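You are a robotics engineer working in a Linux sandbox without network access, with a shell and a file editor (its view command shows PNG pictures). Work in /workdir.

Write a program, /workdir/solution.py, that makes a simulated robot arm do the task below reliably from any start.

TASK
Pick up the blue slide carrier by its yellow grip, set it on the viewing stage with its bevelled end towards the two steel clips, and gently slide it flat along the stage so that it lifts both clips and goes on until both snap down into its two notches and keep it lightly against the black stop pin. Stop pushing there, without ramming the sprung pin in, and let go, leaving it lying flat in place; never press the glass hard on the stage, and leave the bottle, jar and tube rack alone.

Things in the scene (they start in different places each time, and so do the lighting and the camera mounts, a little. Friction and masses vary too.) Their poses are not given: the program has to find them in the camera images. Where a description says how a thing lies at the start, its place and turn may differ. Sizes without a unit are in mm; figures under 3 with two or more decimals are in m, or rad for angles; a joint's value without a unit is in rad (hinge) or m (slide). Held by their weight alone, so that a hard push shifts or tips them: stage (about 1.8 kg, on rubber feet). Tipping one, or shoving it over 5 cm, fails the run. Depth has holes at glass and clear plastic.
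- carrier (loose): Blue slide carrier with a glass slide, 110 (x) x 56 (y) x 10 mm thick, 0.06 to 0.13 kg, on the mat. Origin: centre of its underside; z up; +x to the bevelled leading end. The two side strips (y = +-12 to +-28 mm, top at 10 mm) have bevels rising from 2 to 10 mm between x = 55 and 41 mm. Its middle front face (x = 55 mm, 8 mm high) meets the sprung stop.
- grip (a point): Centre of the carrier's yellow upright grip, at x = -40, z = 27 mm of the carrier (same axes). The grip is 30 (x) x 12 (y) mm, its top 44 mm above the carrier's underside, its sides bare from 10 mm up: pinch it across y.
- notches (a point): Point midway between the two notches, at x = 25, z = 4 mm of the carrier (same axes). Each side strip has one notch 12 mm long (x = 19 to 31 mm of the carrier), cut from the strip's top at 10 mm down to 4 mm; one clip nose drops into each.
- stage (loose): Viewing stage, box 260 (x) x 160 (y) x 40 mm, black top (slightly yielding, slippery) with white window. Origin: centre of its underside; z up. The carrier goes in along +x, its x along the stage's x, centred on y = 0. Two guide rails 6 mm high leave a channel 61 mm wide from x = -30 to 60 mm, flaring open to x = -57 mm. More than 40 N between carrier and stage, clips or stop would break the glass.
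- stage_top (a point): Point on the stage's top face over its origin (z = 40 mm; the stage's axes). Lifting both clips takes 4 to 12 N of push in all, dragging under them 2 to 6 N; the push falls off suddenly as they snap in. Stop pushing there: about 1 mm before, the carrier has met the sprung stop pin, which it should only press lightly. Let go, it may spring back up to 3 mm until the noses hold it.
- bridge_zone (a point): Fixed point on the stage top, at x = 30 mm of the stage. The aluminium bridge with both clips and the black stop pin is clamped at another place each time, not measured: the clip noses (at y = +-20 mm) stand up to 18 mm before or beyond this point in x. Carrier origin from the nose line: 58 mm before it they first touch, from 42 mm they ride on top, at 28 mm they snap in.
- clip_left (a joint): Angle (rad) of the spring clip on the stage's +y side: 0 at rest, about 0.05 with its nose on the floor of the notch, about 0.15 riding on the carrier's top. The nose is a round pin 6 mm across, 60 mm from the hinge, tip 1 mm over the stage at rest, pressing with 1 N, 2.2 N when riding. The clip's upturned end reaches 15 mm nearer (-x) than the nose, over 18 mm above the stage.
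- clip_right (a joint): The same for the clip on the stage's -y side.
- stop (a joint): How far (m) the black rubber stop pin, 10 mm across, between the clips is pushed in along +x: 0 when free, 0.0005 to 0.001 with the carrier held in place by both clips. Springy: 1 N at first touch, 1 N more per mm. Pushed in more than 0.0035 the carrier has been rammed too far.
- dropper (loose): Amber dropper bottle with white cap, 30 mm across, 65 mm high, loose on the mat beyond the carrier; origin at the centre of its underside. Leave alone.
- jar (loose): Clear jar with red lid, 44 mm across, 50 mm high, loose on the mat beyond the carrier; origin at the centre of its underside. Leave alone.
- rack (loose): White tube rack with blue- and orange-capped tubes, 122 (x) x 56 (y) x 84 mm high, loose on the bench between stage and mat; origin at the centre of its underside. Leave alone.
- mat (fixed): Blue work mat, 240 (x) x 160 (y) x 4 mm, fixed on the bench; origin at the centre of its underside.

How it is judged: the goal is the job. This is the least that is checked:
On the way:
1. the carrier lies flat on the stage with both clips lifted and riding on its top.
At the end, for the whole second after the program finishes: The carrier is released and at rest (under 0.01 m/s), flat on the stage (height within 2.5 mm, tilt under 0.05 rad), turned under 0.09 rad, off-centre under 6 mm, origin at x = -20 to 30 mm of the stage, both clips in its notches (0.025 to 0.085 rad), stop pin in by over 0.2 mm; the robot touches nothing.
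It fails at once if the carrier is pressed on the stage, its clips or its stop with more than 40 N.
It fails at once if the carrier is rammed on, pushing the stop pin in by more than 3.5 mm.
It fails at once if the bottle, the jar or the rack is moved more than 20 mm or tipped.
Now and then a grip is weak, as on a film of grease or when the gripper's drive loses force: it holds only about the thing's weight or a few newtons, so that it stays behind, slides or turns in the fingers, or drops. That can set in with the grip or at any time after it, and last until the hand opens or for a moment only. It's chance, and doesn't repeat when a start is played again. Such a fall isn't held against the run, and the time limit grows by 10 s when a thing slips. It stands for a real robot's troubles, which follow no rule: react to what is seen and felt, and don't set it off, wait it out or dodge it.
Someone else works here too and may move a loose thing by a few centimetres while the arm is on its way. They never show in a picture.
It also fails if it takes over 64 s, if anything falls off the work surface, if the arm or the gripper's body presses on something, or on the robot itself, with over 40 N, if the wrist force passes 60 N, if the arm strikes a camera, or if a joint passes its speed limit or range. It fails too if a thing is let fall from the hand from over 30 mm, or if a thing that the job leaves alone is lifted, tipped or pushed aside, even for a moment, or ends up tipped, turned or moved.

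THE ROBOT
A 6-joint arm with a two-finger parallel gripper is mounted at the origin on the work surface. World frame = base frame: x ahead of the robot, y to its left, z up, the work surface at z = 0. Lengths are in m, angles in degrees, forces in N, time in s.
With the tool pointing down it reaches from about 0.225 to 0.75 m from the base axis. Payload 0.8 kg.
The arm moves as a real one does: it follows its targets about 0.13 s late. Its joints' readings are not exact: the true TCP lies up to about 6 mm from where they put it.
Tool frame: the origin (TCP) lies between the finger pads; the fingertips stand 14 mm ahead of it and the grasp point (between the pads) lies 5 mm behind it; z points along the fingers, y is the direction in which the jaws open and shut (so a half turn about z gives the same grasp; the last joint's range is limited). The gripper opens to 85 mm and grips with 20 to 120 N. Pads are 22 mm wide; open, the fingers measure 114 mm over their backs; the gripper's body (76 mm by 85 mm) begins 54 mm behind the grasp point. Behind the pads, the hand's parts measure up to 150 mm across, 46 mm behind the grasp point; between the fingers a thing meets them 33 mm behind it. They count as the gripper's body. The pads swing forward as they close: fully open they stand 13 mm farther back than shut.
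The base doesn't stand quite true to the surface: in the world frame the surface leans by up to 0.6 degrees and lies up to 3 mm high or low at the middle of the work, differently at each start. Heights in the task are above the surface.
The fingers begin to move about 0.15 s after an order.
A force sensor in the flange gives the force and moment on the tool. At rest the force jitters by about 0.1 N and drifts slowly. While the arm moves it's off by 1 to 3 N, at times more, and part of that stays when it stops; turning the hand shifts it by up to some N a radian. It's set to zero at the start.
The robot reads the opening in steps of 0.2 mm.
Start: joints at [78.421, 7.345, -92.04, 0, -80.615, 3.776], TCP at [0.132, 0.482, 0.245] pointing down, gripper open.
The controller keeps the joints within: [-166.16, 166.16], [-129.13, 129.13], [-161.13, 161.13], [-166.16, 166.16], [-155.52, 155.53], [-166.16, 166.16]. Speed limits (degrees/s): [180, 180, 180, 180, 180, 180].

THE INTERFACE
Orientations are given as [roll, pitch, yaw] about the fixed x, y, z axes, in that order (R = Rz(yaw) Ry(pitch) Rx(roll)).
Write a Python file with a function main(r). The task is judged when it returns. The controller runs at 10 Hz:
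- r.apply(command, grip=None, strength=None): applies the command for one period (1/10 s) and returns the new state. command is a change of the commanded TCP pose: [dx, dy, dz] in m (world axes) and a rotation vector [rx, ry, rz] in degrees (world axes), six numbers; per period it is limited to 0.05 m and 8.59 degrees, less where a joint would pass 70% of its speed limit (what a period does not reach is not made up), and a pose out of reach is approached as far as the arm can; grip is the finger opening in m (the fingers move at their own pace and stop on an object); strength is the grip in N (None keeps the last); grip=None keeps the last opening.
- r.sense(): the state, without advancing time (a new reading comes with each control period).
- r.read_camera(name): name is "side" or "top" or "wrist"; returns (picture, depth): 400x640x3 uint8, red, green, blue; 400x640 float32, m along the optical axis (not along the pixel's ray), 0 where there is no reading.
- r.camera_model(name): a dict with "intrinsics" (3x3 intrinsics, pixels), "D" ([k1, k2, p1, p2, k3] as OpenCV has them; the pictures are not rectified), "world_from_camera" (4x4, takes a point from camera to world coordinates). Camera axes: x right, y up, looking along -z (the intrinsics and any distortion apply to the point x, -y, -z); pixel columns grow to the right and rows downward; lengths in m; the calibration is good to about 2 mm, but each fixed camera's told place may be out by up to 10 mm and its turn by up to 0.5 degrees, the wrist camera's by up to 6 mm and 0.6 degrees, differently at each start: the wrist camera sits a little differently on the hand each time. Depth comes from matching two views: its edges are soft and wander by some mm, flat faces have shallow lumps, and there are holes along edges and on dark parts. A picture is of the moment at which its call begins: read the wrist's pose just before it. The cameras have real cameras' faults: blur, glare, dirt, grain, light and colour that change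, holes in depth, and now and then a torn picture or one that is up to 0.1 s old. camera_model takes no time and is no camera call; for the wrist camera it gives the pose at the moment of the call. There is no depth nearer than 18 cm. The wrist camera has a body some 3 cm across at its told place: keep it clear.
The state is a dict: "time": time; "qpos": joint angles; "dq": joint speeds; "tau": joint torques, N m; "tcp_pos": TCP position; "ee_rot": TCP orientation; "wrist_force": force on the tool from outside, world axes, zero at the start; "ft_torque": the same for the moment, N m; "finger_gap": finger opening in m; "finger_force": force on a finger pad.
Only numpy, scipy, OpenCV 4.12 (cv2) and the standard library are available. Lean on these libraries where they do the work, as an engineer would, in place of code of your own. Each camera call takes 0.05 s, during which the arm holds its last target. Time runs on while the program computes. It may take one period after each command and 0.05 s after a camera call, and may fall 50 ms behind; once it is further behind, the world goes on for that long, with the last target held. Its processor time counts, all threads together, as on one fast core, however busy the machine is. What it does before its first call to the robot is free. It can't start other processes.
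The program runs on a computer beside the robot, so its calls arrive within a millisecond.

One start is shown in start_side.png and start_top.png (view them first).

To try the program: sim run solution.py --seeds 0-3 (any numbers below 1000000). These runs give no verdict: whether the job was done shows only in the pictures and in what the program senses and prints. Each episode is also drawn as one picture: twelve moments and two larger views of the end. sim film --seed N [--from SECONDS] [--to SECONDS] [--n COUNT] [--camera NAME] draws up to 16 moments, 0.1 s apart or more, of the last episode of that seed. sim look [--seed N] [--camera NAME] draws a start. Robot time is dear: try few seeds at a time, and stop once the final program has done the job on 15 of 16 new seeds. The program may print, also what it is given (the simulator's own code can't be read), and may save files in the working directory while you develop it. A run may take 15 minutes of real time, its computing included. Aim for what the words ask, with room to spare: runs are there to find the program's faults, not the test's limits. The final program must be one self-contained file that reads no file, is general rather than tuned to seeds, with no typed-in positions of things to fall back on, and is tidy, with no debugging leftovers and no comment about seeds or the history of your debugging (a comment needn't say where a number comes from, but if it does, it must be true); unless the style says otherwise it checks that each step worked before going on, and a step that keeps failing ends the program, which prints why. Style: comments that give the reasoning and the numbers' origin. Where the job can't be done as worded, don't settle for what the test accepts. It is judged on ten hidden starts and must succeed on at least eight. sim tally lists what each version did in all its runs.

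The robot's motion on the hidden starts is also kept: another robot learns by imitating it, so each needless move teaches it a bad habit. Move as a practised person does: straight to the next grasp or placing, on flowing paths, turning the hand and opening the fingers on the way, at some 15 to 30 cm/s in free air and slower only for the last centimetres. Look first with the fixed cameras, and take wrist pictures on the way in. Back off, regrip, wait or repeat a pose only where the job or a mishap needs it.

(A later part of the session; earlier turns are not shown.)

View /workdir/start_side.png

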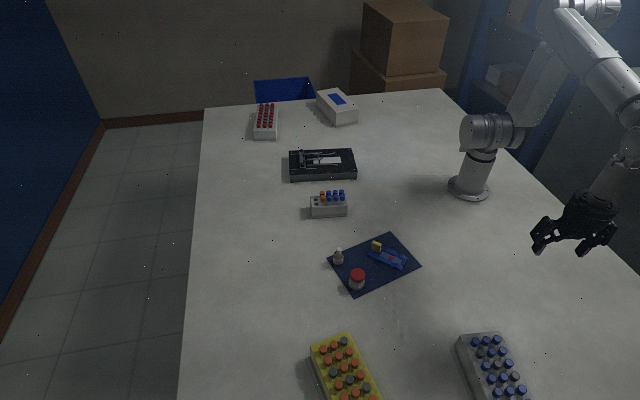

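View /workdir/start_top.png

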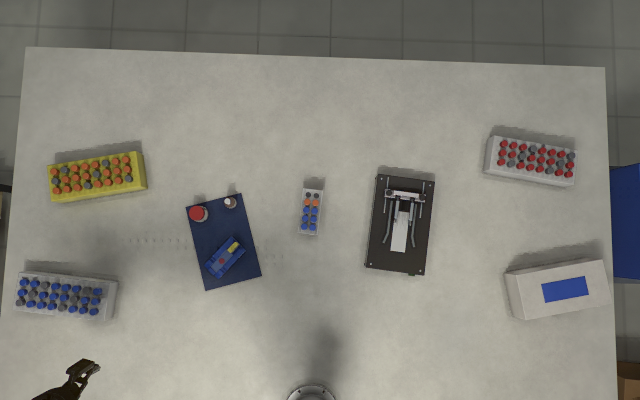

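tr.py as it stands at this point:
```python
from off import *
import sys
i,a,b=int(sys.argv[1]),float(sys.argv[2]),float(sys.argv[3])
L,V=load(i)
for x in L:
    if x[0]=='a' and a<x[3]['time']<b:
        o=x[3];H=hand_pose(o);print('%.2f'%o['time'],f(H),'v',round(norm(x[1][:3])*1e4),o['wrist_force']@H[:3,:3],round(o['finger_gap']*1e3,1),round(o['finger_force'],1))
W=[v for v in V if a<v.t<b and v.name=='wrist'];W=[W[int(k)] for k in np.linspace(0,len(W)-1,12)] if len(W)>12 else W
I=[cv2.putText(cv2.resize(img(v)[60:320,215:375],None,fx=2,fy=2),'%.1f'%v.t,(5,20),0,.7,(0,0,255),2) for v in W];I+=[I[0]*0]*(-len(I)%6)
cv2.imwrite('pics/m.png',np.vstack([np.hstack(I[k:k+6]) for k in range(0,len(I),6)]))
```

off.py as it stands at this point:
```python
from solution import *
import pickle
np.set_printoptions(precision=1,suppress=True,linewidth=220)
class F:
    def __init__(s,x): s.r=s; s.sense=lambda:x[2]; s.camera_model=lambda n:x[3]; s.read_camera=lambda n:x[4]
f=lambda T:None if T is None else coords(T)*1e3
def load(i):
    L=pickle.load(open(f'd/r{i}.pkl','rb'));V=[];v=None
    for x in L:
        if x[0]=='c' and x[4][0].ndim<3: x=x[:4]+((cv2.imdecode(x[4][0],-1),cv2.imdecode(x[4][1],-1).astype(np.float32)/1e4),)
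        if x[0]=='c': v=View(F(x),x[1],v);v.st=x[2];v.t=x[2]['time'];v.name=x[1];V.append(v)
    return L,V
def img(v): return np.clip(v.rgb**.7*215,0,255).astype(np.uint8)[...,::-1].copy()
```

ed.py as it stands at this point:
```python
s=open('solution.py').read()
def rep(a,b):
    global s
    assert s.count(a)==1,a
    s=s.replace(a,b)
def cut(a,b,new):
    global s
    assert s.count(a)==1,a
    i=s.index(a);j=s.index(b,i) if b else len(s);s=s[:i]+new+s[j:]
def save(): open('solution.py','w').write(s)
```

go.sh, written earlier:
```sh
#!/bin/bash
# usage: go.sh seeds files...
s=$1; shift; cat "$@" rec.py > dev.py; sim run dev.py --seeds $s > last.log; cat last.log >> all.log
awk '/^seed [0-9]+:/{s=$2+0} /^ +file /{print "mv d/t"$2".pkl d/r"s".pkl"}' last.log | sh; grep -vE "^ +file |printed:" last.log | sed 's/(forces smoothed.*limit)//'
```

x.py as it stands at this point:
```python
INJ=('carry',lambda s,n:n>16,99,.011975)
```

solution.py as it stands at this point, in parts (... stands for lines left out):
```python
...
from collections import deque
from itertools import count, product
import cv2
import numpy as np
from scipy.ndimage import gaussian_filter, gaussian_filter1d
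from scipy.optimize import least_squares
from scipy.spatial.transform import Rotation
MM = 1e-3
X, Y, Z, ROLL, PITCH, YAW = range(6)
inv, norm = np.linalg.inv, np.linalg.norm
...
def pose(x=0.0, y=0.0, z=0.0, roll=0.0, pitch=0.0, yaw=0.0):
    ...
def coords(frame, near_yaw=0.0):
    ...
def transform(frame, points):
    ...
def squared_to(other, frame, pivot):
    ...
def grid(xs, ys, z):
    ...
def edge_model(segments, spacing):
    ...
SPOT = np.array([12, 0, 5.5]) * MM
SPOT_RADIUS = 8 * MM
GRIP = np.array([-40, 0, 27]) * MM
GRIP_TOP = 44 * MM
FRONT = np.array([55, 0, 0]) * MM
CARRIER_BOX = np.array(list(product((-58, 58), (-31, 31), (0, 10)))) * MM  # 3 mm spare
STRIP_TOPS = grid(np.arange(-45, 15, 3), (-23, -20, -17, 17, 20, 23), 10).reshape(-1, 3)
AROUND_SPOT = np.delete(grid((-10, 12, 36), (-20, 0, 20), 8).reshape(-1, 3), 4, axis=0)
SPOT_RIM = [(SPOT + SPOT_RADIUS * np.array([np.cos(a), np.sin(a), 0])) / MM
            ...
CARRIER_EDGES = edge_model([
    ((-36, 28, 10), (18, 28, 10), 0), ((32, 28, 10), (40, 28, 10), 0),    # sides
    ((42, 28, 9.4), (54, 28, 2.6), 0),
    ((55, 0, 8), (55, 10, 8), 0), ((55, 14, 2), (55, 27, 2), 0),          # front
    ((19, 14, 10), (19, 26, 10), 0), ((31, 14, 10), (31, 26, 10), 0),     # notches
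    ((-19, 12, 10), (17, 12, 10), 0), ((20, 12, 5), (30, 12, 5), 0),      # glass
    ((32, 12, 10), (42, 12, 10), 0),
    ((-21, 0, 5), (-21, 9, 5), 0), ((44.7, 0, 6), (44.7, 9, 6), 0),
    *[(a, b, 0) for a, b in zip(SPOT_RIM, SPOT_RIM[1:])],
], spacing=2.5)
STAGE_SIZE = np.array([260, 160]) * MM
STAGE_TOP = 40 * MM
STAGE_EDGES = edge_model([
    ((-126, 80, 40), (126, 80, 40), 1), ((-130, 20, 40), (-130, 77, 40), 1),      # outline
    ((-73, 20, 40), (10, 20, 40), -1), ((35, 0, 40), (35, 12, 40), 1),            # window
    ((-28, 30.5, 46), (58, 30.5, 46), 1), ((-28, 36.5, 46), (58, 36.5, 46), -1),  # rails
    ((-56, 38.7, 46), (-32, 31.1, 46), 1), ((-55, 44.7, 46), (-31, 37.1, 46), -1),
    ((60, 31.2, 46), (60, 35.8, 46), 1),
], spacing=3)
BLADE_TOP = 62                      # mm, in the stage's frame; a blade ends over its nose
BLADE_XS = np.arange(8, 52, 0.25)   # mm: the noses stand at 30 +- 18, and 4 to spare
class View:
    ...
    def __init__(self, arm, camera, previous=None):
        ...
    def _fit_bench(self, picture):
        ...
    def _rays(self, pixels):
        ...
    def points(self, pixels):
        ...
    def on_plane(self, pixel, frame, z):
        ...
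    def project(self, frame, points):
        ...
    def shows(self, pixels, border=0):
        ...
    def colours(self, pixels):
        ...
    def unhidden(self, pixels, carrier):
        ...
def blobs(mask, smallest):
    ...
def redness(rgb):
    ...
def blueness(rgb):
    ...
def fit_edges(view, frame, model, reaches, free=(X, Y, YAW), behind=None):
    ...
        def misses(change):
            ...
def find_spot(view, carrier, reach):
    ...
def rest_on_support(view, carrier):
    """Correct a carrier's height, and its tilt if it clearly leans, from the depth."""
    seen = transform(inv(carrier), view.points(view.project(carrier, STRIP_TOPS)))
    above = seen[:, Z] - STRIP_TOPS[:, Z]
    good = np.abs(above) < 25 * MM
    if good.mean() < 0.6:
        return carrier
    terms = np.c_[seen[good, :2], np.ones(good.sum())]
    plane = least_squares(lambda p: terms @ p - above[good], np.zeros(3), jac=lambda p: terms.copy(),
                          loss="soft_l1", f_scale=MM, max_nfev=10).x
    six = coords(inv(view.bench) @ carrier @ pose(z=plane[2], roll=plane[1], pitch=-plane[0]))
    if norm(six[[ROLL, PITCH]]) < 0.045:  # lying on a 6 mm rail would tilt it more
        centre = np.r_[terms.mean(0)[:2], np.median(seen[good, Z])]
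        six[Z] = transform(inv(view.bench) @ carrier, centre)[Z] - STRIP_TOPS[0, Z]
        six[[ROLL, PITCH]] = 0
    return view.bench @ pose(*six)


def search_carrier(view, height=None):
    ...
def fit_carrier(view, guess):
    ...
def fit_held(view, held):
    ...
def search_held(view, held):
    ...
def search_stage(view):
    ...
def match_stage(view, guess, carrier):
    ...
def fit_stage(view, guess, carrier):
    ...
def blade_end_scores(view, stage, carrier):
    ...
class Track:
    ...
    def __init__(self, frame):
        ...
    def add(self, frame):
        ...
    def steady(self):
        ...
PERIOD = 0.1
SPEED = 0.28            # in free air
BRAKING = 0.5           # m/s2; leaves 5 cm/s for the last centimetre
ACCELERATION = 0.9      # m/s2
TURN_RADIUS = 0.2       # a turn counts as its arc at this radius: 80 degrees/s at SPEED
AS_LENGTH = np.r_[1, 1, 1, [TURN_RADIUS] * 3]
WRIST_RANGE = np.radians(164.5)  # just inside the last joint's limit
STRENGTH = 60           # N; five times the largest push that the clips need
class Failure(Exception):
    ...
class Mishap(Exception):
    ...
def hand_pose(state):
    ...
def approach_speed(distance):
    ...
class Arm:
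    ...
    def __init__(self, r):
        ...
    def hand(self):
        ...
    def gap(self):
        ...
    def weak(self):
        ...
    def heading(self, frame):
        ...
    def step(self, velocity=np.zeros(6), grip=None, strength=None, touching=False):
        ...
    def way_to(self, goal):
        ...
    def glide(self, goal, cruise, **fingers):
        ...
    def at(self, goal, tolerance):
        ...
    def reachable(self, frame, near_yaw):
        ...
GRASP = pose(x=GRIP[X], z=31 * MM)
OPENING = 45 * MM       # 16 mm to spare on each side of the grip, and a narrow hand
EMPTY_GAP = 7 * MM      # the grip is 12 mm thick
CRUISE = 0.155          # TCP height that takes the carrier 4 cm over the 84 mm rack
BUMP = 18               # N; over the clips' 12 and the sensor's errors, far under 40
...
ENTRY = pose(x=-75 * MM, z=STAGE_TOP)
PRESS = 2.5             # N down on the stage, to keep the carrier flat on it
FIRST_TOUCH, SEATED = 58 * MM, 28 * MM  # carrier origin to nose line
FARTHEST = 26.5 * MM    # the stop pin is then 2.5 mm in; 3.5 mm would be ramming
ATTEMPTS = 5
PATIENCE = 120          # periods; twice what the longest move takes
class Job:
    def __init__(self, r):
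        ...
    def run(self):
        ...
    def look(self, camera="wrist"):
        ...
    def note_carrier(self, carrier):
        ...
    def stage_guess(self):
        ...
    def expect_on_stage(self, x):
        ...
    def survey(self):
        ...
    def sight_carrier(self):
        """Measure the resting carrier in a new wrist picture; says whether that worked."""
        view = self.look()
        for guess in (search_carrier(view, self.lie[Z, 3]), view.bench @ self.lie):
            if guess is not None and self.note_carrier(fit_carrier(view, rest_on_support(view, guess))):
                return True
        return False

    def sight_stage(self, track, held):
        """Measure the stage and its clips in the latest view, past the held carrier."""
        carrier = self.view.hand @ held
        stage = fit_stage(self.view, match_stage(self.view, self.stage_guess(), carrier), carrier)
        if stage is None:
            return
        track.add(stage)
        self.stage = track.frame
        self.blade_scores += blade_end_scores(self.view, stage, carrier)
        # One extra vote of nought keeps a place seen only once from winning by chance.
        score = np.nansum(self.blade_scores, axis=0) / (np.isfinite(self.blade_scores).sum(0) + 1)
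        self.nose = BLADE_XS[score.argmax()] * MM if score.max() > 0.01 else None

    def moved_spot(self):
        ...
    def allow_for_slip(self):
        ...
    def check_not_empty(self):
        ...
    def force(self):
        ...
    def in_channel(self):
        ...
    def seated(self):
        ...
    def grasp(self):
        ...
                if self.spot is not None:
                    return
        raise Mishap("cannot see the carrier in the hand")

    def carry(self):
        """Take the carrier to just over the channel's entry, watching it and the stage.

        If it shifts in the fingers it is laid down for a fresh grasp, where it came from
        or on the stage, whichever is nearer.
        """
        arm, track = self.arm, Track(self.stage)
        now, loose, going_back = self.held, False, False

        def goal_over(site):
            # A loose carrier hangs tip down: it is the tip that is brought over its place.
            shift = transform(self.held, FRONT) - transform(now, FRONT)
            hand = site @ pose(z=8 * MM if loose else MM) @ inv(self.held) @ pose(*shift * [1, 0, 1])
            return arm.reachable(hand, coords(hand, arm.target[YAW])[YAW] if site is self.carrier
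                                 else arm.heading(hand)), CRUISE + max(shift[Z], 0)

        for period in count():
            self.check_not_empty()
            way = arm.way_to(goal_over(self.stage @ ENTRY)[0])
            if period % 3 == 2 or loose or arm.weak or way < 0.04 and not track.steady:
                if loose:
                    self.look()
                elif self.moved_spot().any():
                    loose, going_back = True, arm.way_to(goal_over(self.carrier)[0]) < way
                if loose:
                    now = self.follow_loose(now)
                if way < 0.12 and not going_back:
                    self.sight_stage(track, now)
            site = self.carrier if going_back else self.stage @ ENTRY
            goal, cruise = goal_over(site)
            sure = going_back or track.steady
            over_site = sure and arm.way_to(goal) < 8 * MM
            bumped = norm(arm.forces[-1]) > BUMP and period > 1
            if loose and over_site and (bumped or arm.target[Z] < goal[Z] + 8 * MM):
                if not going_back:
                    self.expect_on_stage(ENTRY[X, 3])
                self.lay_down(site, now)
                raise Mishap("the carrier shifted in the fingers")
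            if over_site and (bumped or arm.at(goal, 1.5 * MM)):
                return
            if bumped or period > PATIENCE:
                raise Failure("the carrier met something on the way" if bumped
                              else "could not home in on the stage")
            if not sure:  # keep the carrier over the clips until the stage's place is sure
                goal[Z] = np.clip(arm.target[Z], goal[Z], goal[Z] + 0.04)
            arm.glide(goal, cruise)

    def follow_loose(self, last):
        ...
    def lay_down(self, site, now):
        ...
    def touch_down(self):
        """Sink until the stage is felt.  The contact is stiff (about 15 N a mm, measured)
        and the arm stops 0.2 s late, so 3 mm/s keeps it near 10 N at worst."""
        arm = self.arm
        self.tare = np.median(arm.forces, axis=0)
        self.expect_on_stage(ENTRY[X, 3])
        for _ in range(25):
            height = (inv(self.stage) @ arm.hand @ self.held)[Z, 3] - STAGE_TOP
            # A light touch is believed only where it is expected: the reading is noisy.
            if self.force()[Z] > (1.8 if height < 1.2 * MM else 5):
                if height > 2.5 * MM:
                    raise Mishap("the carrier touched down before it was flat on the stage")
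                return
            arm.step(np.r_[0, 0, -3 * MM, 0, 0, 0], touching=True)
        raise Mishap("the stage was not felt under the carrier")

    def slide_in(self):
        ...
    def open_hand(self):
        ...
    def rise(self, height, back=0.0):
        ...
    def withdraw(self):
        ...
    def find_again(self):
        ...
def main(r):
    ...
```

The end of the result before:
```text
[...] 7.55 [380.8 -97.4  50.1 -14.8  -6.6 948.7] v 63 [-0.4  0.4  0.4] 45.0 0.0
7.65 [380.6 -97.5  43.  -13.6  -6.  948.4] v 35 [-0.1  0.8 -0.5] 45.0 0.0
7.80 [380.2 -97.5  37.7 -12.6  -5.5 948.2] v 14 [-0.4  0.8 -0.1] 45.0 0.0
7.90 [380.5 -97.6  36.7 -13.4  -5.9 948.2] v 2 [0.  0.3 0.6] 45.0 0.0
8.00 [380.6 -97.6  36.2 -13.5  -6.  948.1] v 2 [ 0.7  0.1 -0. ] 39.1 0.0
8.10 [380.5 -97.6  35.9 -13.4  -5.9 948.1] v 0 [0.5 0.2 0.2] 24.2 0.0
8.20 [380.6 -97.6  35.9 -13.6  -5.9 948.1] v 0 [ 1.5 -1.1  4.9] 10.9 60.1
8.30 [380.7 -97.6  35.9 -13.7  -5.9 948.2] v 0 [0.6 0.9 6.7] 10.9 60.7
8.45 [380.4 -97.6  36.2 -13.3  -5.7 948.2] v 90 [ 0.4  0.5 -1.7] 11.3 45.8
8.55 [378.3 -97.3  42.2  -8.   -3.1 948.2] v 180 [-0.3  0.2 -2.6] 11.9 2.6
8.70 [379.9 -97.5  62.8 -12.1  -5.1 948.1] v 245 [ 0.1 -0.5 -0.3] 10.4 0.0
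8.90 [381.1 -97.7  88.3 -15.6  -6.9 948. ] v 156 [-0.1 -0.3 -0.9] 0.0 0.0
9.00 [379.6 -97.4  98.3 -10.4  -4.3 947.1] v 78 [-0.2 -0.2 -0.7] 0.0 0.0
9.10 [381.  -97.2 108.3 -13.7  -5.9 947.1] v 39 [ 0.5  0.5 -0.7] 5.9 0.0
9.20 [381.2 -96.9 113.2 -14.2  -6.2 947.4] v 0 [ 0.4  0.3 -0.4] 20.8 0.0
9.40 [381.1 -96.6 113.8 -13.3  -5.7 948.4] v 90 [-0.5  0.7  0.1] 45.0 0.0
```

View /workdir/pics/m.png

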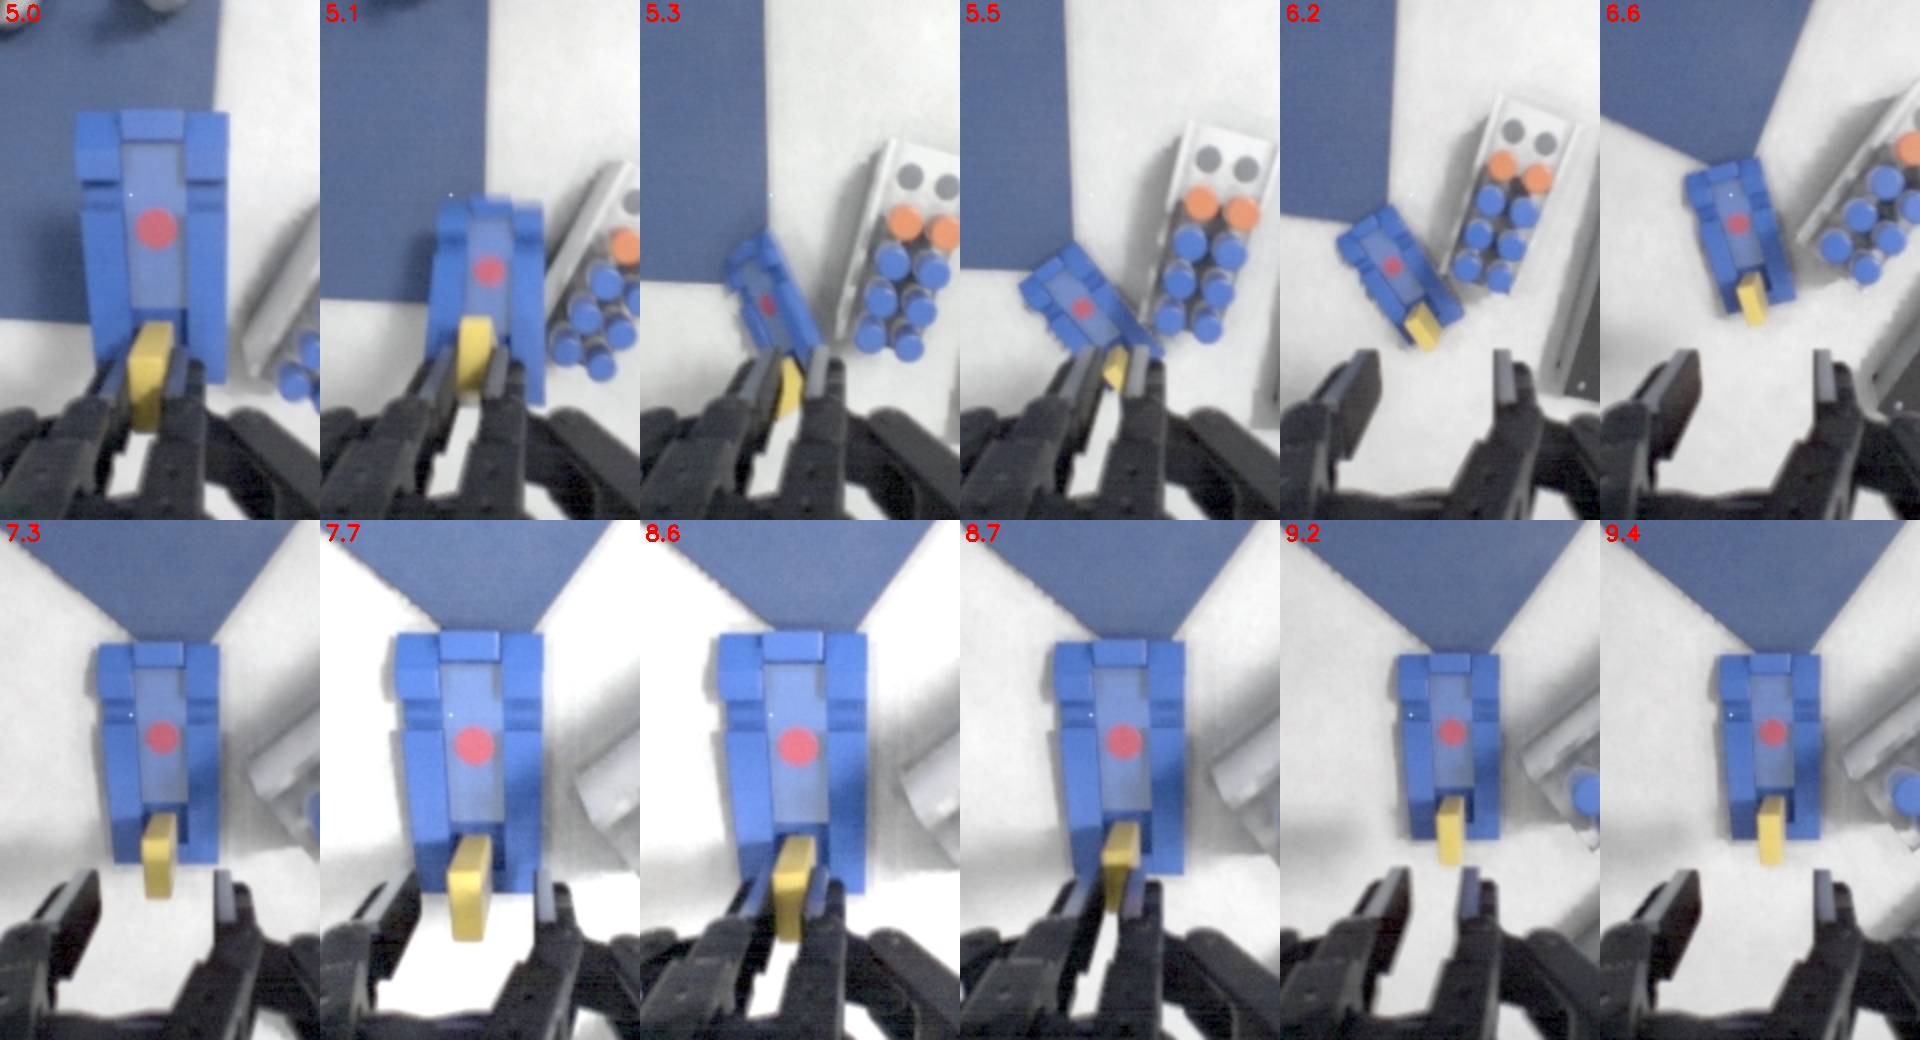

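```bash
cd /workdir; python3 tr.py 17 8 16 | awk 'NR%2==0'; cat > t5.py <<'E'
from off import *
import solution,inspect
src=inspect.getsource(rest_on_support).replace("< 0.045","< 0");exec(src)
for i in (5,6,7,8,9,10,12,17):
    L,V=load(i);print(i,end=' ')
    for v in V[1:]:
        if (v.t>4.5 if i!=17 else not 8<v.t<11): continue
        c=search_carrier(v,.004)
        if c is not None: print(f(inv(v.bench)@rest_on_support(v,c))[2:5],end='')
    print()
E
python3 t5.py
```

View /workdir/pics/m.png

```text
8.20 [476.9 203.3 230.1   6.9 -11.9 -72.8] v 0 [ 2.1 -0.8  0.5] 32.8 0.0
8.60 [470.7 202.8 228.    6.5 -11.2 -73.3] v 180 [ 3.2 -0.9  0.9] 45.0 0.0
8.80 [433.6 194.4 213.9   6.2  -8.2 -68.5] v 280 [ 1.7  0.6 -0.1] 45.0 0.0
9.00 [383.6 183.6 193.3   7.6  -4.2 -61.7] v 250 [ 2.5 -1.4  0.4] 45.0 0.0
9.25 [343.7 174.1 171.5   8.  -34.9 -64.8] v 137 [ 3.1 -0.7  0.3] 45.0 0.0
9.50 [ 324.3  165.1  155.5    5.7 -176.1  -80.6] v 155 [ 1.6 -0.3  1.4] 45.0 0.0
9.70 [ 321.8  161.3  129.1   10.  -307.5  -91.2] v 146 [ 2.  -0.7  0.1] 45.0 0.0
9.95 [ 319.4  160.1  101.    17.  -391.3  -96.6] v 134 [ 2.6 -1.1  1. ] 45.0 0.0
10.20 [ 316.9  158.9   71.4   16.4 -417.7  -97.6] v 117 [ 2.7 -0.7  0.6] 45.0 0.0
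10.40 [ 317.3  160.1   53.9   17.6 -422.2  -97.6] v 50 [ 2.  -1.1  0.4] 45.0 0.0
10.65 [ 315.8  159.2   49.    12.4 -409.5  -90.1] v 119 [ 1.7 -0.7 -0.9] 45.0 0.0
10.90 [ 316.7  160.1   67.9   17.9 -367.3  -88.6] v 139 [ 1.7 -0.8 -0.7] 45.0 0.0
11.10 [ 316.1  159.1   95.    13.8 -348.7  -83.4] v 155 [ 2.7  0.1 -0.3] 45.0 0.0
11.35 [ 317.5  159.2  123.6   15.8 -247.7  -80.1] v 24 [ 2.  -2.3 -0.2] 45.0 0.0
11.60 [ 321.9  159.2  122.5   17.6 -102.4  -78.1] v 56 [ 2.1 -0.8  0.2] 45.0 0.0
11.80 [ 321.8  159.1  114.7   12.4 -106.1  -80.2] v 12 [ 2.9 -0.9  0.1] 45.0 0.0
12.05 [ 320.2  159.2  110.8    3.6 -236.   -85.2] v 75 [ 3.1 -1.2  1.7] 45.0 0.0
12.30 [ 317.8  159.2   93.3   -1.4 -342.2  -88.2] v 101 [ 2.4 -0.3  0.5] 45.0 0.0
12.50 [ 318.9  159.9   75.8   -0.2 -379.8  -91.8] v 118 [ 1.9 -1.1  0.6] 45.0 0.0
12.80 [ 318.3  159.7   59.     4.6 -386.5  -87.4] v 51 [ 3.  -0.3  0.1] 45.0 0.0
13.05 [ 316.9  159.4   63.6   15.6 -359.7  -82.1] v 89 [ 2.4 -0.5 -0.4] 45.0 0.0
13.25 [ 316.2  158.7   85.5   15.  -346.   -78.5] v 175 [ 2.1 -1.1  0.3] 45.0 0.0
13.50 [ 317.   158.9  117.6   16.3 -280.3  -77.4] v 67 [ 2.  -0.4  0.8] 45.0 0.0
13.75 [ 321.6  159.5  126.2   18.7 -125.7  -84.1] v 27 [ 2.1 -0.4  0.3] 45.0 0.0
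13.95 [ 321.6  159.2  121.4   17.8 -112.   -89.3] v 20 [ 2.  -0.3  0.1] 45.0 0.0
14.20 [ 320.4  159.   114.9   15.7 -235.1  -93.2] v 83 [ 2.5 -0.7  0.9] 45.0 0.0
14.45 [ 317.6  158.9   95.6   13.5 -342.6  -92.6] v 107 [ 2.1 -0.5  0.4] 45.0 0.0
14.65 [ 318.4  159.7   77.3   12.1 -379.6  -94.2] v 120 [ 2.9 -0.3  0.9] 45.0 0.0
14.90 [ 317.7  160.    57.1   13.2 -387.7  -95.1] v 57 [ 2.3 -0.5  0.5] 45.0 0.0
15.15 [ 316.8  159.9   46.4   14.6 -389.1  -96.8] v 6 [ 3.  -0.5  0.5] 45.0 0.0
15.35 [ 316.   159.9   45.6   20.5 -409.4  -98.9] v 19 [ 2.7 -0.9  0.2] 45.0 0.0
15.60 [ 315.9  160.5   44.1   24.9 -416.4 -101.7] v 3 [ 2.3 -0.7  0. ] 39.1 0.0
15.80 [ 315.8  160.4   43.5   24.2 -416.3 -101.9] v 0 [4. 0. 4.] 10.8 59.8
5 [ 3.6 -3.7 12.1][ 3.8 -2.5 -3.6][ 3.9  4.  -2.8][ 4.  -2.5 -0.4][4. 0. 0.][4. 0. 0.][4. 0. 0.]
6 [ 4.   0.6 -5.9][ 4.1 -3.5 -7.4][ 4.  -3.6  5.2][ 4.2 -3.  -6.6][4. 0. 0.]
7 [  3.9 -11.3   2. ][ 4.1  6.6 -9.7][ 3.8 -8.2 -0.5][ 3.7 -7.5  5.8][  4.   -3.9 -11.5][4. 0. 0.][4. 0. 0.][4. 0. 0.][4. 0. 0.][4. 0. 0.]
8 [3.9 1.3 6.9][ 4.2 -4.9 -3.1][ 4.4 -1.7 -8.6][  4.1 -10.9  -2.9][4. 0. 0.]
9 [ 3.9  0.1 -1.6][3.9 3.2 5. ][ 4.2  0.8 -2.1][ 4.2  1.6 -3.7][4. 0. 0.][4. 0. 0.]
10 [ 4.  -0.1  1.3][ 4.1 -7.7 -6.9][ 4.1 -2.5  0.8][ 4.1 -0.5 -3.1][4. 0. 0.]
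12 [ 3.9 -6.3 11.4][ 4.3 -0.2 -3.5][ 4.1  1.8 -5.1][ 4.  -2.9  4.6][ 4.1 -4.9 -6.5][4. 0. 0.][4. 0. 0.][4. 0. 0.]
17 [4. 0. 0.][4. 0. 0.][4. 0. 0.][  17.9  -50.5 -421.4][  16.2    8.3 -303.8][  19.    -8.2 -408.9][  19.1  -36.9 -298.9][  22.6  -18.3 -479.8][4. 0. 0.][4. 0. 0.]
```

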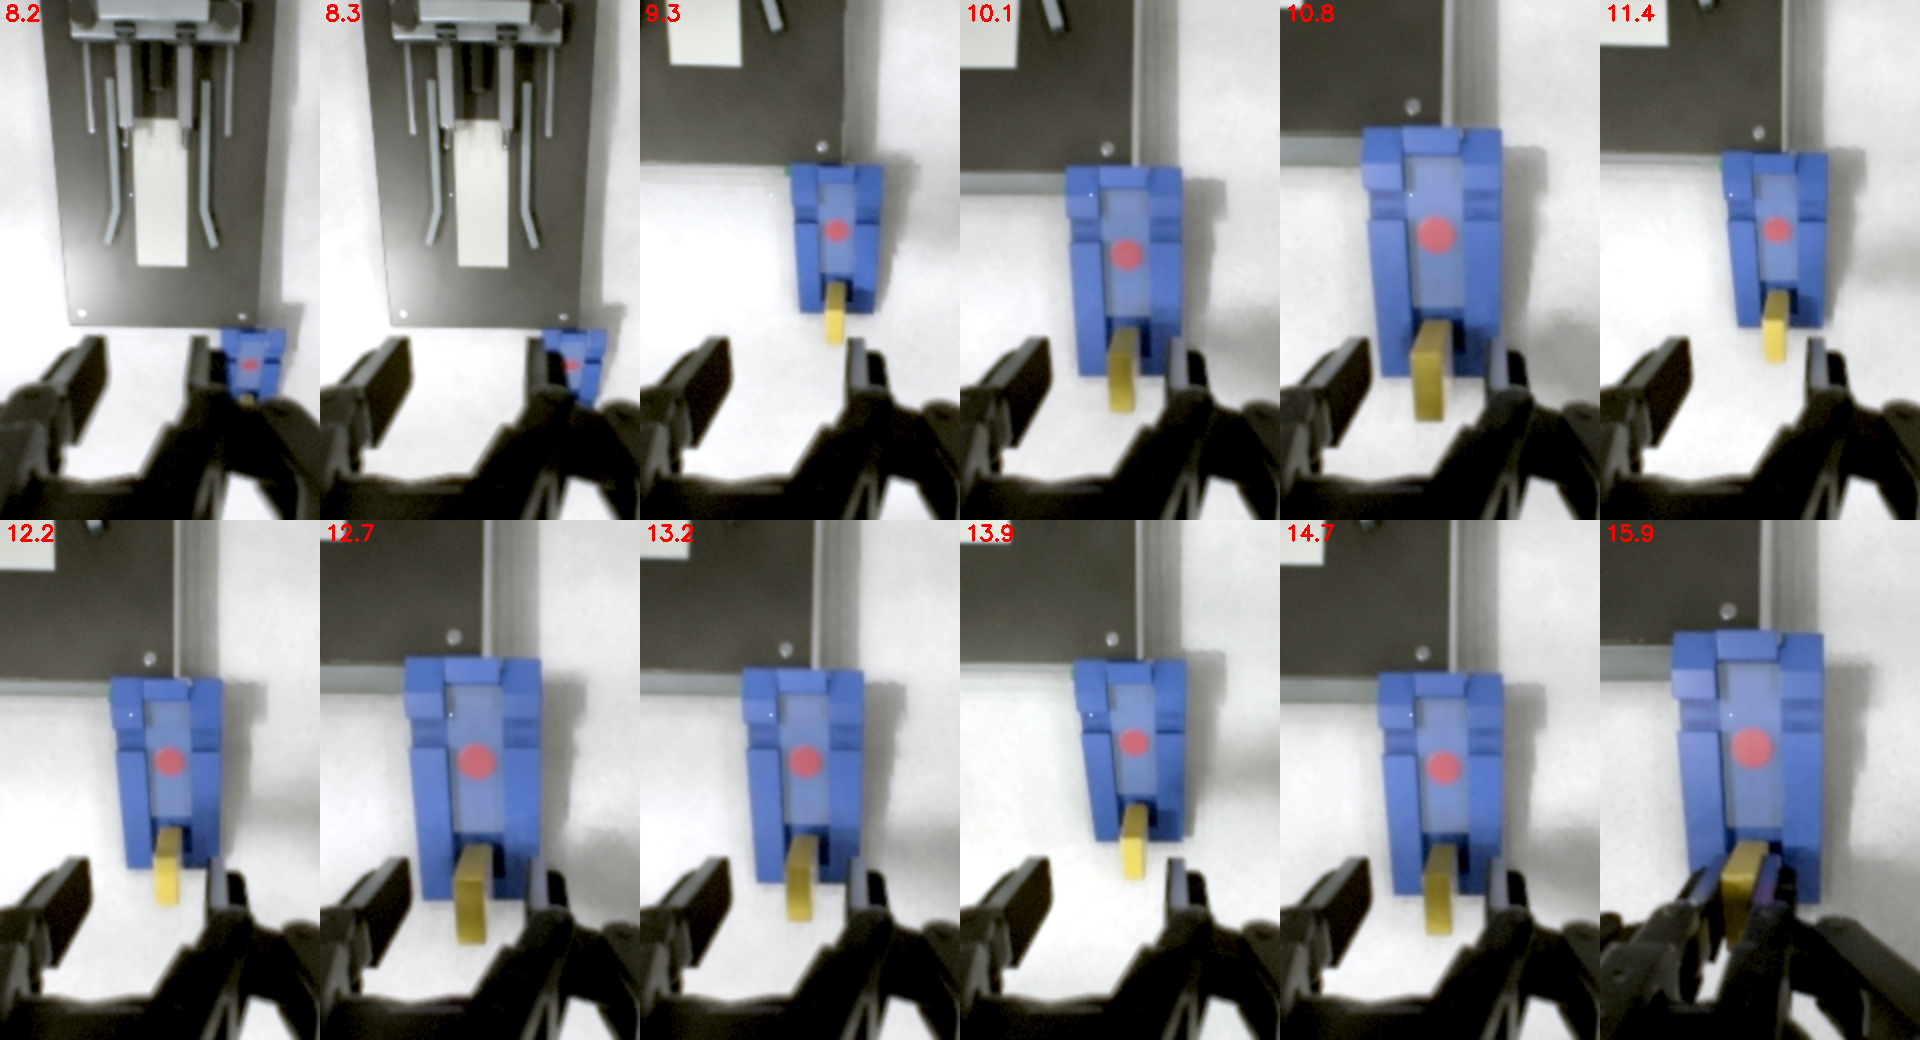

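```bash
cd /workdir; python3 - <<'E'
from ed import *
rep("< 0.045:  # lying on a 6 mm rail would tilt it more","< 0.025:  # noise: one end on the 4 mm mat would make 0.036")
cut("        for guess in (search_carrier(view, self.lie","    def sight_stage",'''        guesses = [view.bench @ self.lie]
        found = search_carrier(view, self.lie[Z, 3])
        if found is not None:  # close up there is no depth, so keep the tilt seen before
            six = coords(inv(view.bench) @ found)
            six[[ROLL, PITCH]] = coords(self.lie)[[ROLL, PITCH]]
            guesses.insert(0, view.bench @ pose(*six))
        return any(self.note_carrier(fit_carrier(view, rest_on_support(view, guess)))
                   for guess in guesses)

''')
rep("elif self.moved_spot().any():","elif self.moved_spot().any() or arm.weak:")
rep("If it shifts in the fingers it is laid down for a fresh grasp, where it came from\n        or on the stage, whichever is nearer.","If it comes loose in the fingers it is laid down for a fresh grasp, where it came\n        from or on the stage, whichever is nearer.")
rep('"the carrier shifted in the fingers"','"the carrier came loose in the fingers"')
rep("if height > 2.5 * MM:","if height > 1.5 * MM:")
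save()
E
echo "INJ=('carry',lambda s,n:n>16,99,.011975)" > x.py; ./go.sh 17 solution.py x.py inj.py dbg.py
echo "INJ=('carry',lambda s,n:n>6,1,.01198)" > x.py; ./go.sh 18 solution.py x.py inj.py dbg.py; ./go.sh 19-22 solution.py dbg.py;  python3 tr.py 18 4.6 11
```

View /workdir/pics/m.png

```text
seed 17: ran (10.74 s, 0.39 s of it while the program computed)
  peaks : {'wrist_N': 6.75, 'joint_speed': 0.29}
     4.7 grasp [ 39.9   0.7 -31.9   0.6   0.9  -4.7]
     inject 6.6
     7.7 carry (np.float64(0.0285), 10, np.float64(0.053))
    7.7 s: the carrier is not between the fingers
     9.0 find_again [ 461.  -219.1    4.1   -0.1    0.2  334.2]
    Stopped: the carrier is out of sight or no longer lies grip up.
seed 17 drawn, picture: /workdir/pics/film_30_17.png
1 run
seed 18: ran (20.74 s, 0.74 s of it while the program computed)
  peaks : {'wrist_N': 10.88, 'joint_speed': 0.18}; upsets: ['stage was moved 35 mm at 11.6 s']
     3.7 grasp [ 39.8  -1.2 -31.3   0.4   0.7   2.2]
     inject 4.5
     8.8 lay_down (array([ 0.519,  0.187,  0.049, -0.006, -0.021,  0.496]), array([1.9, 1.8, 8.6]))
     8.8 carry (None, 0, [])
    8.8 s: the carrier came loose in the fingers
     9.1 find_again [559.8 208.    4.1   0.1   1.  493. ]
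     10.1 grasp [ 39.8  -1.2 -31.8  -0.1   1.4   1.8]
     13.3 carry (np.float64(0.012), 16, np.float64(0.057))
     14.1 touch_down (array([-74.1,  -0. ,  40.5,  -0. ,  -1.3,  -1.3]), array([-0.3, -0.5,  3.1]))
     17.6 slide_in 35.1:2.1 34.0:1.2 33.2:1.4 32.3:1.1 31.7:0.6 30.9:0.1 30.0:-2.9 28.7:-3.1 28.7:-3.1 28.6:-2.5 28.6:-0.7 28.6:1.1
     18.6 withdraw (array([-16.1,  -0.5,  40.4,  -0. ,   0. ,  -0.8]), 'd 28.1')
    The carrier is seated under both clips.
seed 18 drawn, picture: /workdir/pics/film_31_18.png
1 run
seed 19: ran (15.72 s, 0.32 s of it while the program computed)
  peaks : {'wrist_N': 7.48, 'joint_speed': 0.42}
     5.0 grasp [ 40.1   2.1 -31.5  -0.8   0.3 -13.8]
     8.6 carry (np.float64(0.02875), 10, np.float64(0.087))
     9.1 touch_down (array([-75. ,   0.1,  40.3,  -0.5,  -0.4,   0.6]), array([-0.7,  0.2,  3.2]))
     13.1 slide_in 35.9:1.6 35.0:2.4 34.0:2.2 33.2:2.0 32.3:0.7 31.4:-0.2 30.8:-1.3 29.3:-2.7 29.1:-3.0 29.1:-2.0 29.1:0.1 29.0:2.5
     14.1 withdraw (array([-0.1, -1.9, 40.3, -0. ,  0. , -1.3]), 'd 28.8')
    The carrier is seated under both clips.
seed 20: ran (22.56 s, 0.76 s of it while the program computed)
  peaks : {'wrist_N': 11.98, 'joint_speed': 0.4}; upsets: ['stage was moved 26 mm at 12.2 s']
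     3.9 grasp [ 40.8  -0.4 -31.7  -0.1   0.2   1.6]
     8.4 lay_down (array([0.546, 0.272, 0.044, 0.004, 0.022, 3.063]), array([ 1. , -1.7, 10.9]))
     8.4 carry (None, 0, [])
    8.4 s: the carrier came loose in the fingers
     8.8 find_again [ 507.6  276.5    4.4    0.    -0.2 3067.2]
     9.6 grasp [ 40.3  -0.3 -31.6   0.7  -0.6   2. ]
     14.7 carry (np.float64(0.01625), 10, np.float64(0.082))
     15.6 touch_down (array([-74.6,   0.4,  40.6,  -1. ,   0.4,   0.4]), array([-1.5,  0.1,  3.8]))
     19.4 slide_in 34.2:3.4 33.1:3.1 32.5:3.1 31.9:2.6 31.2:2.7 30.6:2.0 29.5:-0.1 28.9:-2.1 27.4:-2.9 27.4:-3.1 27.4:-2.6 27.4:-1.1
     20.4 withdraw (array([-11.7,  -0.5,  40.4,   0. ,   0. ,  -3.2]), 'd 27.9')
    The carrier is seated under both clips.
seed 21: ran (15.8 s, 0.35 s of it while the program computed)
  peaks : {'wrist_N': 7.66, 'joint_speed': 0.38}
     4.8 grasp [ 40.   -0.3 -31.6   0.5   0.    4. ]
     8.8 carry (np.float64(0.012), 10, np.float64(0.122))
     9.3 touch_down (array([-74.8,   0. ,  40.7,   0.1,  -0.8,   0.1]), array([-0.2,  0.2,  2.4]))
     13.1 slide_in 34.6:2.5 33.7:2.4 32.8:1.9 32.2:1.7 31.4:0.4 30.6:-1.4 28.9:-2.4 28.9:-2.7 28.8:-2.7 28.9:-1.2 28.8:0.8 28.8:2.3
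     14.1 withdraw (array([-16.8,  -0.1,  40.6,  -0. ,   0. ,  -0.3]), 'd 28.8')
    The carrier is seated under both clips.
seed 22: ran (16.81 s, 0.41 s of it while the program computed)
  peaks : {'wrist_N': 7.38, 'joint_speed': 0.37}
     4.2 grasp [ 40.3  -0.7 -31.9   0.4  -0.2  10.7]
     9.2 carry (np.float64(0.03025), 16, np.float64(0.093))
     9.9 touch_down (array([-74.5,  -0.3,  40.4,   0.2,  -0.4,  -0.9]), array([-0.5, -0.1,  2.3]))
     14.1 slide_in 34.1:3.1 33.3:3.1 32.5:2.8 31.6:2.1 31.0:0.8 30.2:-1.0 28.8:-3.2 28.8:-2.6 28.8:-1.4 28.8:-0.0 28.8:1.7 28.7:3.6
     15.1 withdraw (array([ 2. , -0.5, 40.4,  0. ,  0. ,  0.2]), 'd 28.3')
    The carrier is seated under both clips.
seed 19 drawn, picture: /workdir/pics/film_35_19.png
seed 20 drawn, picture: /workdir/pics/film_35_20.png
seed 21 drawn, picture: /workdir/pics/film_35_21.png
seed 22 drawn, picture: /workdir/pics/film_35_22.png
4 run
4.65 [516.9 149.9 149.3  -3.8 -19.3 374.6] v 239 [ 2.2  1.  -1.1] 11.9 2.1
4.80 [513.  122.6 154.   -2.7 -17.8 293.3] v 163 [ 1.5 -0.2 -1.4] 10.8 61.7
4.95 [510.4 106.8 154.2  -1.4 -15.4 243.4] v 87 [ 1.8 -0.1 -1.6] 10.8 61.5
5.10 [509.2  98.8 155.4  -0.9 -14.5 217.9] v 23 [ 0.8  0.4 -1.4] 10.4 64.4
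5.25 [508.8  97.8 157.1  -0.8 -13.2 214.2] v 80 [ 1.9 -0.7 -2.2] 10.4 64.4
5.40 [511.1 104.3 162.7  -0.8 -16.3 232.8] v 155 [ 1.3 -0.1 -1.5] 10.4 64.5
5.55 [514.4 118.8 168.3  -1.1 -17.6 274.7] v 209 [ 1.3 -1.6 -1.1] 10.4 64.5
5.70 [518.5 138.6 169.1  -2.2 -18.4 332.6] v 184 [ 1.4 -1.5 -0.9] 10.4 64.5
5.85 [521.4 155.3 162.5  -3.3 -17.3 382.8] v 164 [0.7 0.  0.1] 10.4 64.5
6.00 [524.1 168.4 153.2  -4.2 -17.9 422. ] v 146 [ 0.9  0.1 -0.3] 10.4 64.6
6.15 [526.2 178.1 142.9  -4.9 -18.8 451.3] v 132 [ 0.6 -0.3 -0.1] 10.4 64.6
6.30 [528.  185.1 132.2  -5.4 -19.9 471.9] v 121 [ 0.8  0.1 -0.8] 10.4 64.6
6.45 [529.4 189.6 121.5  -5.8 -21.4 484.8] v 114 [1.4 0.1 0.3] 10.4 64.6
6.60 [529.6 191.8 109.8  -5.8 -20.5 491.6] v 116 [ 1.5 -0.4 -0.8] 10.4 64.6
6.75 [529.7 192.7  98.4  -5.8 -20.1 494.5] v 92 [ 1.3  0.2 -0.7] 10.4 64.6
6.90 [529.7 193.   89.2  -5.8 -20.  495.6] v 60 [ 1.1  0.  -1.5] 10.4 64.6
7.10 [529.7 193.1  82.7  -5.9 -20.  496. ] v 60 [ 1.4 -0.1 -0.2] 10.4 64.6
7.25 [530.1 193.3  77.3  -6.1 -20.9 496.1] v 60 [ 0.3 -0.3 -0.3] 10.4 64.6
7.40 [530.  193.2  71.   -6.  -20.3 496.1] v 60 [ 1.4  0.  -1.1] 10.4 64.6
7.55 [531.3 193.7  66.7  -6.7 -23.7 496.5] v 51 [-1.6 -0.4  9.9] 10.4 66.1
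7.70 [533.1 194.4  63.5  -7.5 -28.9 496.7] v 25 [-0.6  0.2 11.8] 10.4 66.3
7.85 [532.8 194.2  60.9  -7.5 -29.7 496.7] v 25 [ 0.8 -0.2  9.2] 10.4 66.1
8.00 [531.3 193.6  58.4  -7.5 -29.6 496.8] v 30 [ 3.8 -0.1  7.8] 10.4 65.9
8.15 [529.3 192.7  56.3  -7.5 -29.3 497.3] v 28 [3.6 0.4 6.2] 10.4 65.7
8.30 [527.5 192.   54.7  -7.5 -29.9 497.6] v 25 [ 4.2 -0.2  8.6] 10.4 65.9
8.45 [525.4 191.1  53.1  -7.4 -29.1 498. ] v 18 [ 4.3 -0.1  7.5] 10.4 65.8
8.60 [524.5 190.7  52.6  -7.6 -30.6 498.3] v 15 [ 3.7 -0.2  6.1] 10.4 65.5
8.75 [522.9 189.9  51.3  -7.4 -29.1 498.4] v 13 [ 4.1 -0.1  7.8] 10.4 65.7
8.90 [522.6 189.8  51.   -7.6 -30.8 498.5] v 0 [ 4.2 -0.6  8.3] 10.4 65.8
9.00 [521.3 189.2  50.2  -7.2 -27.3 498.5] v 0 [ 2.4 -0.3  1.1] 16.5 0.0
9.10 [518.8 187.8  48.3  -6.6 -20.7 498. ] v 0 [ 1.2 -0.6 -0.3] 31.2 0.0
9.30 [518.7 187.2  47.9  -6.2 -19.3 496.7] v 31 [ 1.6 -0.1  0.5] 45.0 0.0
9.45 [521.2 188.   47.8  -5.7 -18.  494.7] v 15 [ 1.  -0.2  0.2] 45.0 0.0
9.55 [522.7 188.5  47.9  -5.4 -18.8 493.9] v 23 [ 1.2 -0.2  0.4] 45.0 0.0
9.70 [523.3 188.6  46.   -5.1 -18.3 493.3] v 8 [1.3 0.2 0.4] 45.0 0.0
9.80 [523.6 188.7  45.4  -5.1 -18.5 493. ] v 2 [1.2 0.8 0.2] 39.1 0.0
9.90 [523.9 188.9  45.2  -5.2 -19.1 492.9] v 0 [1.  0.1 0.4] 24.2 0.0
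10.00 [524.2 189.1  45.4  -5.1 -19.9 492.5] v 0 [3.6 0.7 1.5] 10.8 60.8
10.10 [524.3 189.1  45.4  -5.1 -20.  492.6] v 0 [1.1 0.3 0.5] 10.8 61.0
10.25 [524.2 189.1  45.6  -5.1 -19.7 492.6] v 90 [ 1.1  0.1 -1.9] 10.8 60.9
10.35 [522.9 188.5  51.7  -4.7 -15.3 492.5] v 180 [ 0.3  0.3 -2.5] 10.8 60.9
10.50 [524.6 189.2  73.3  -5.3 -20.9 492.6] v 231 [ 2.2 -0.5 -1.9] 10.8 60.9
10.60 [524.  189.   90.7  -5.  -18.6 492.6] v 189 [ 1.5  0.8 -1.9] 10.8 60.9
10.70 [524.4 188.7 110.6  -5.1 -21.  490.6] v 178 [ 2.1  0.1 -1.2] 10.8 60.9
10.85 [523.8 181.9 131.3  -4.8 -23.  468.3] v 197 [ 2.   1.3 -1.1] 10.8 60.9
10.95 [521.8 169.9 141.2  -3.8 -20.2 431. ] v 224 [ 2.4  0.7 -1.8] 10.8 60.9
```

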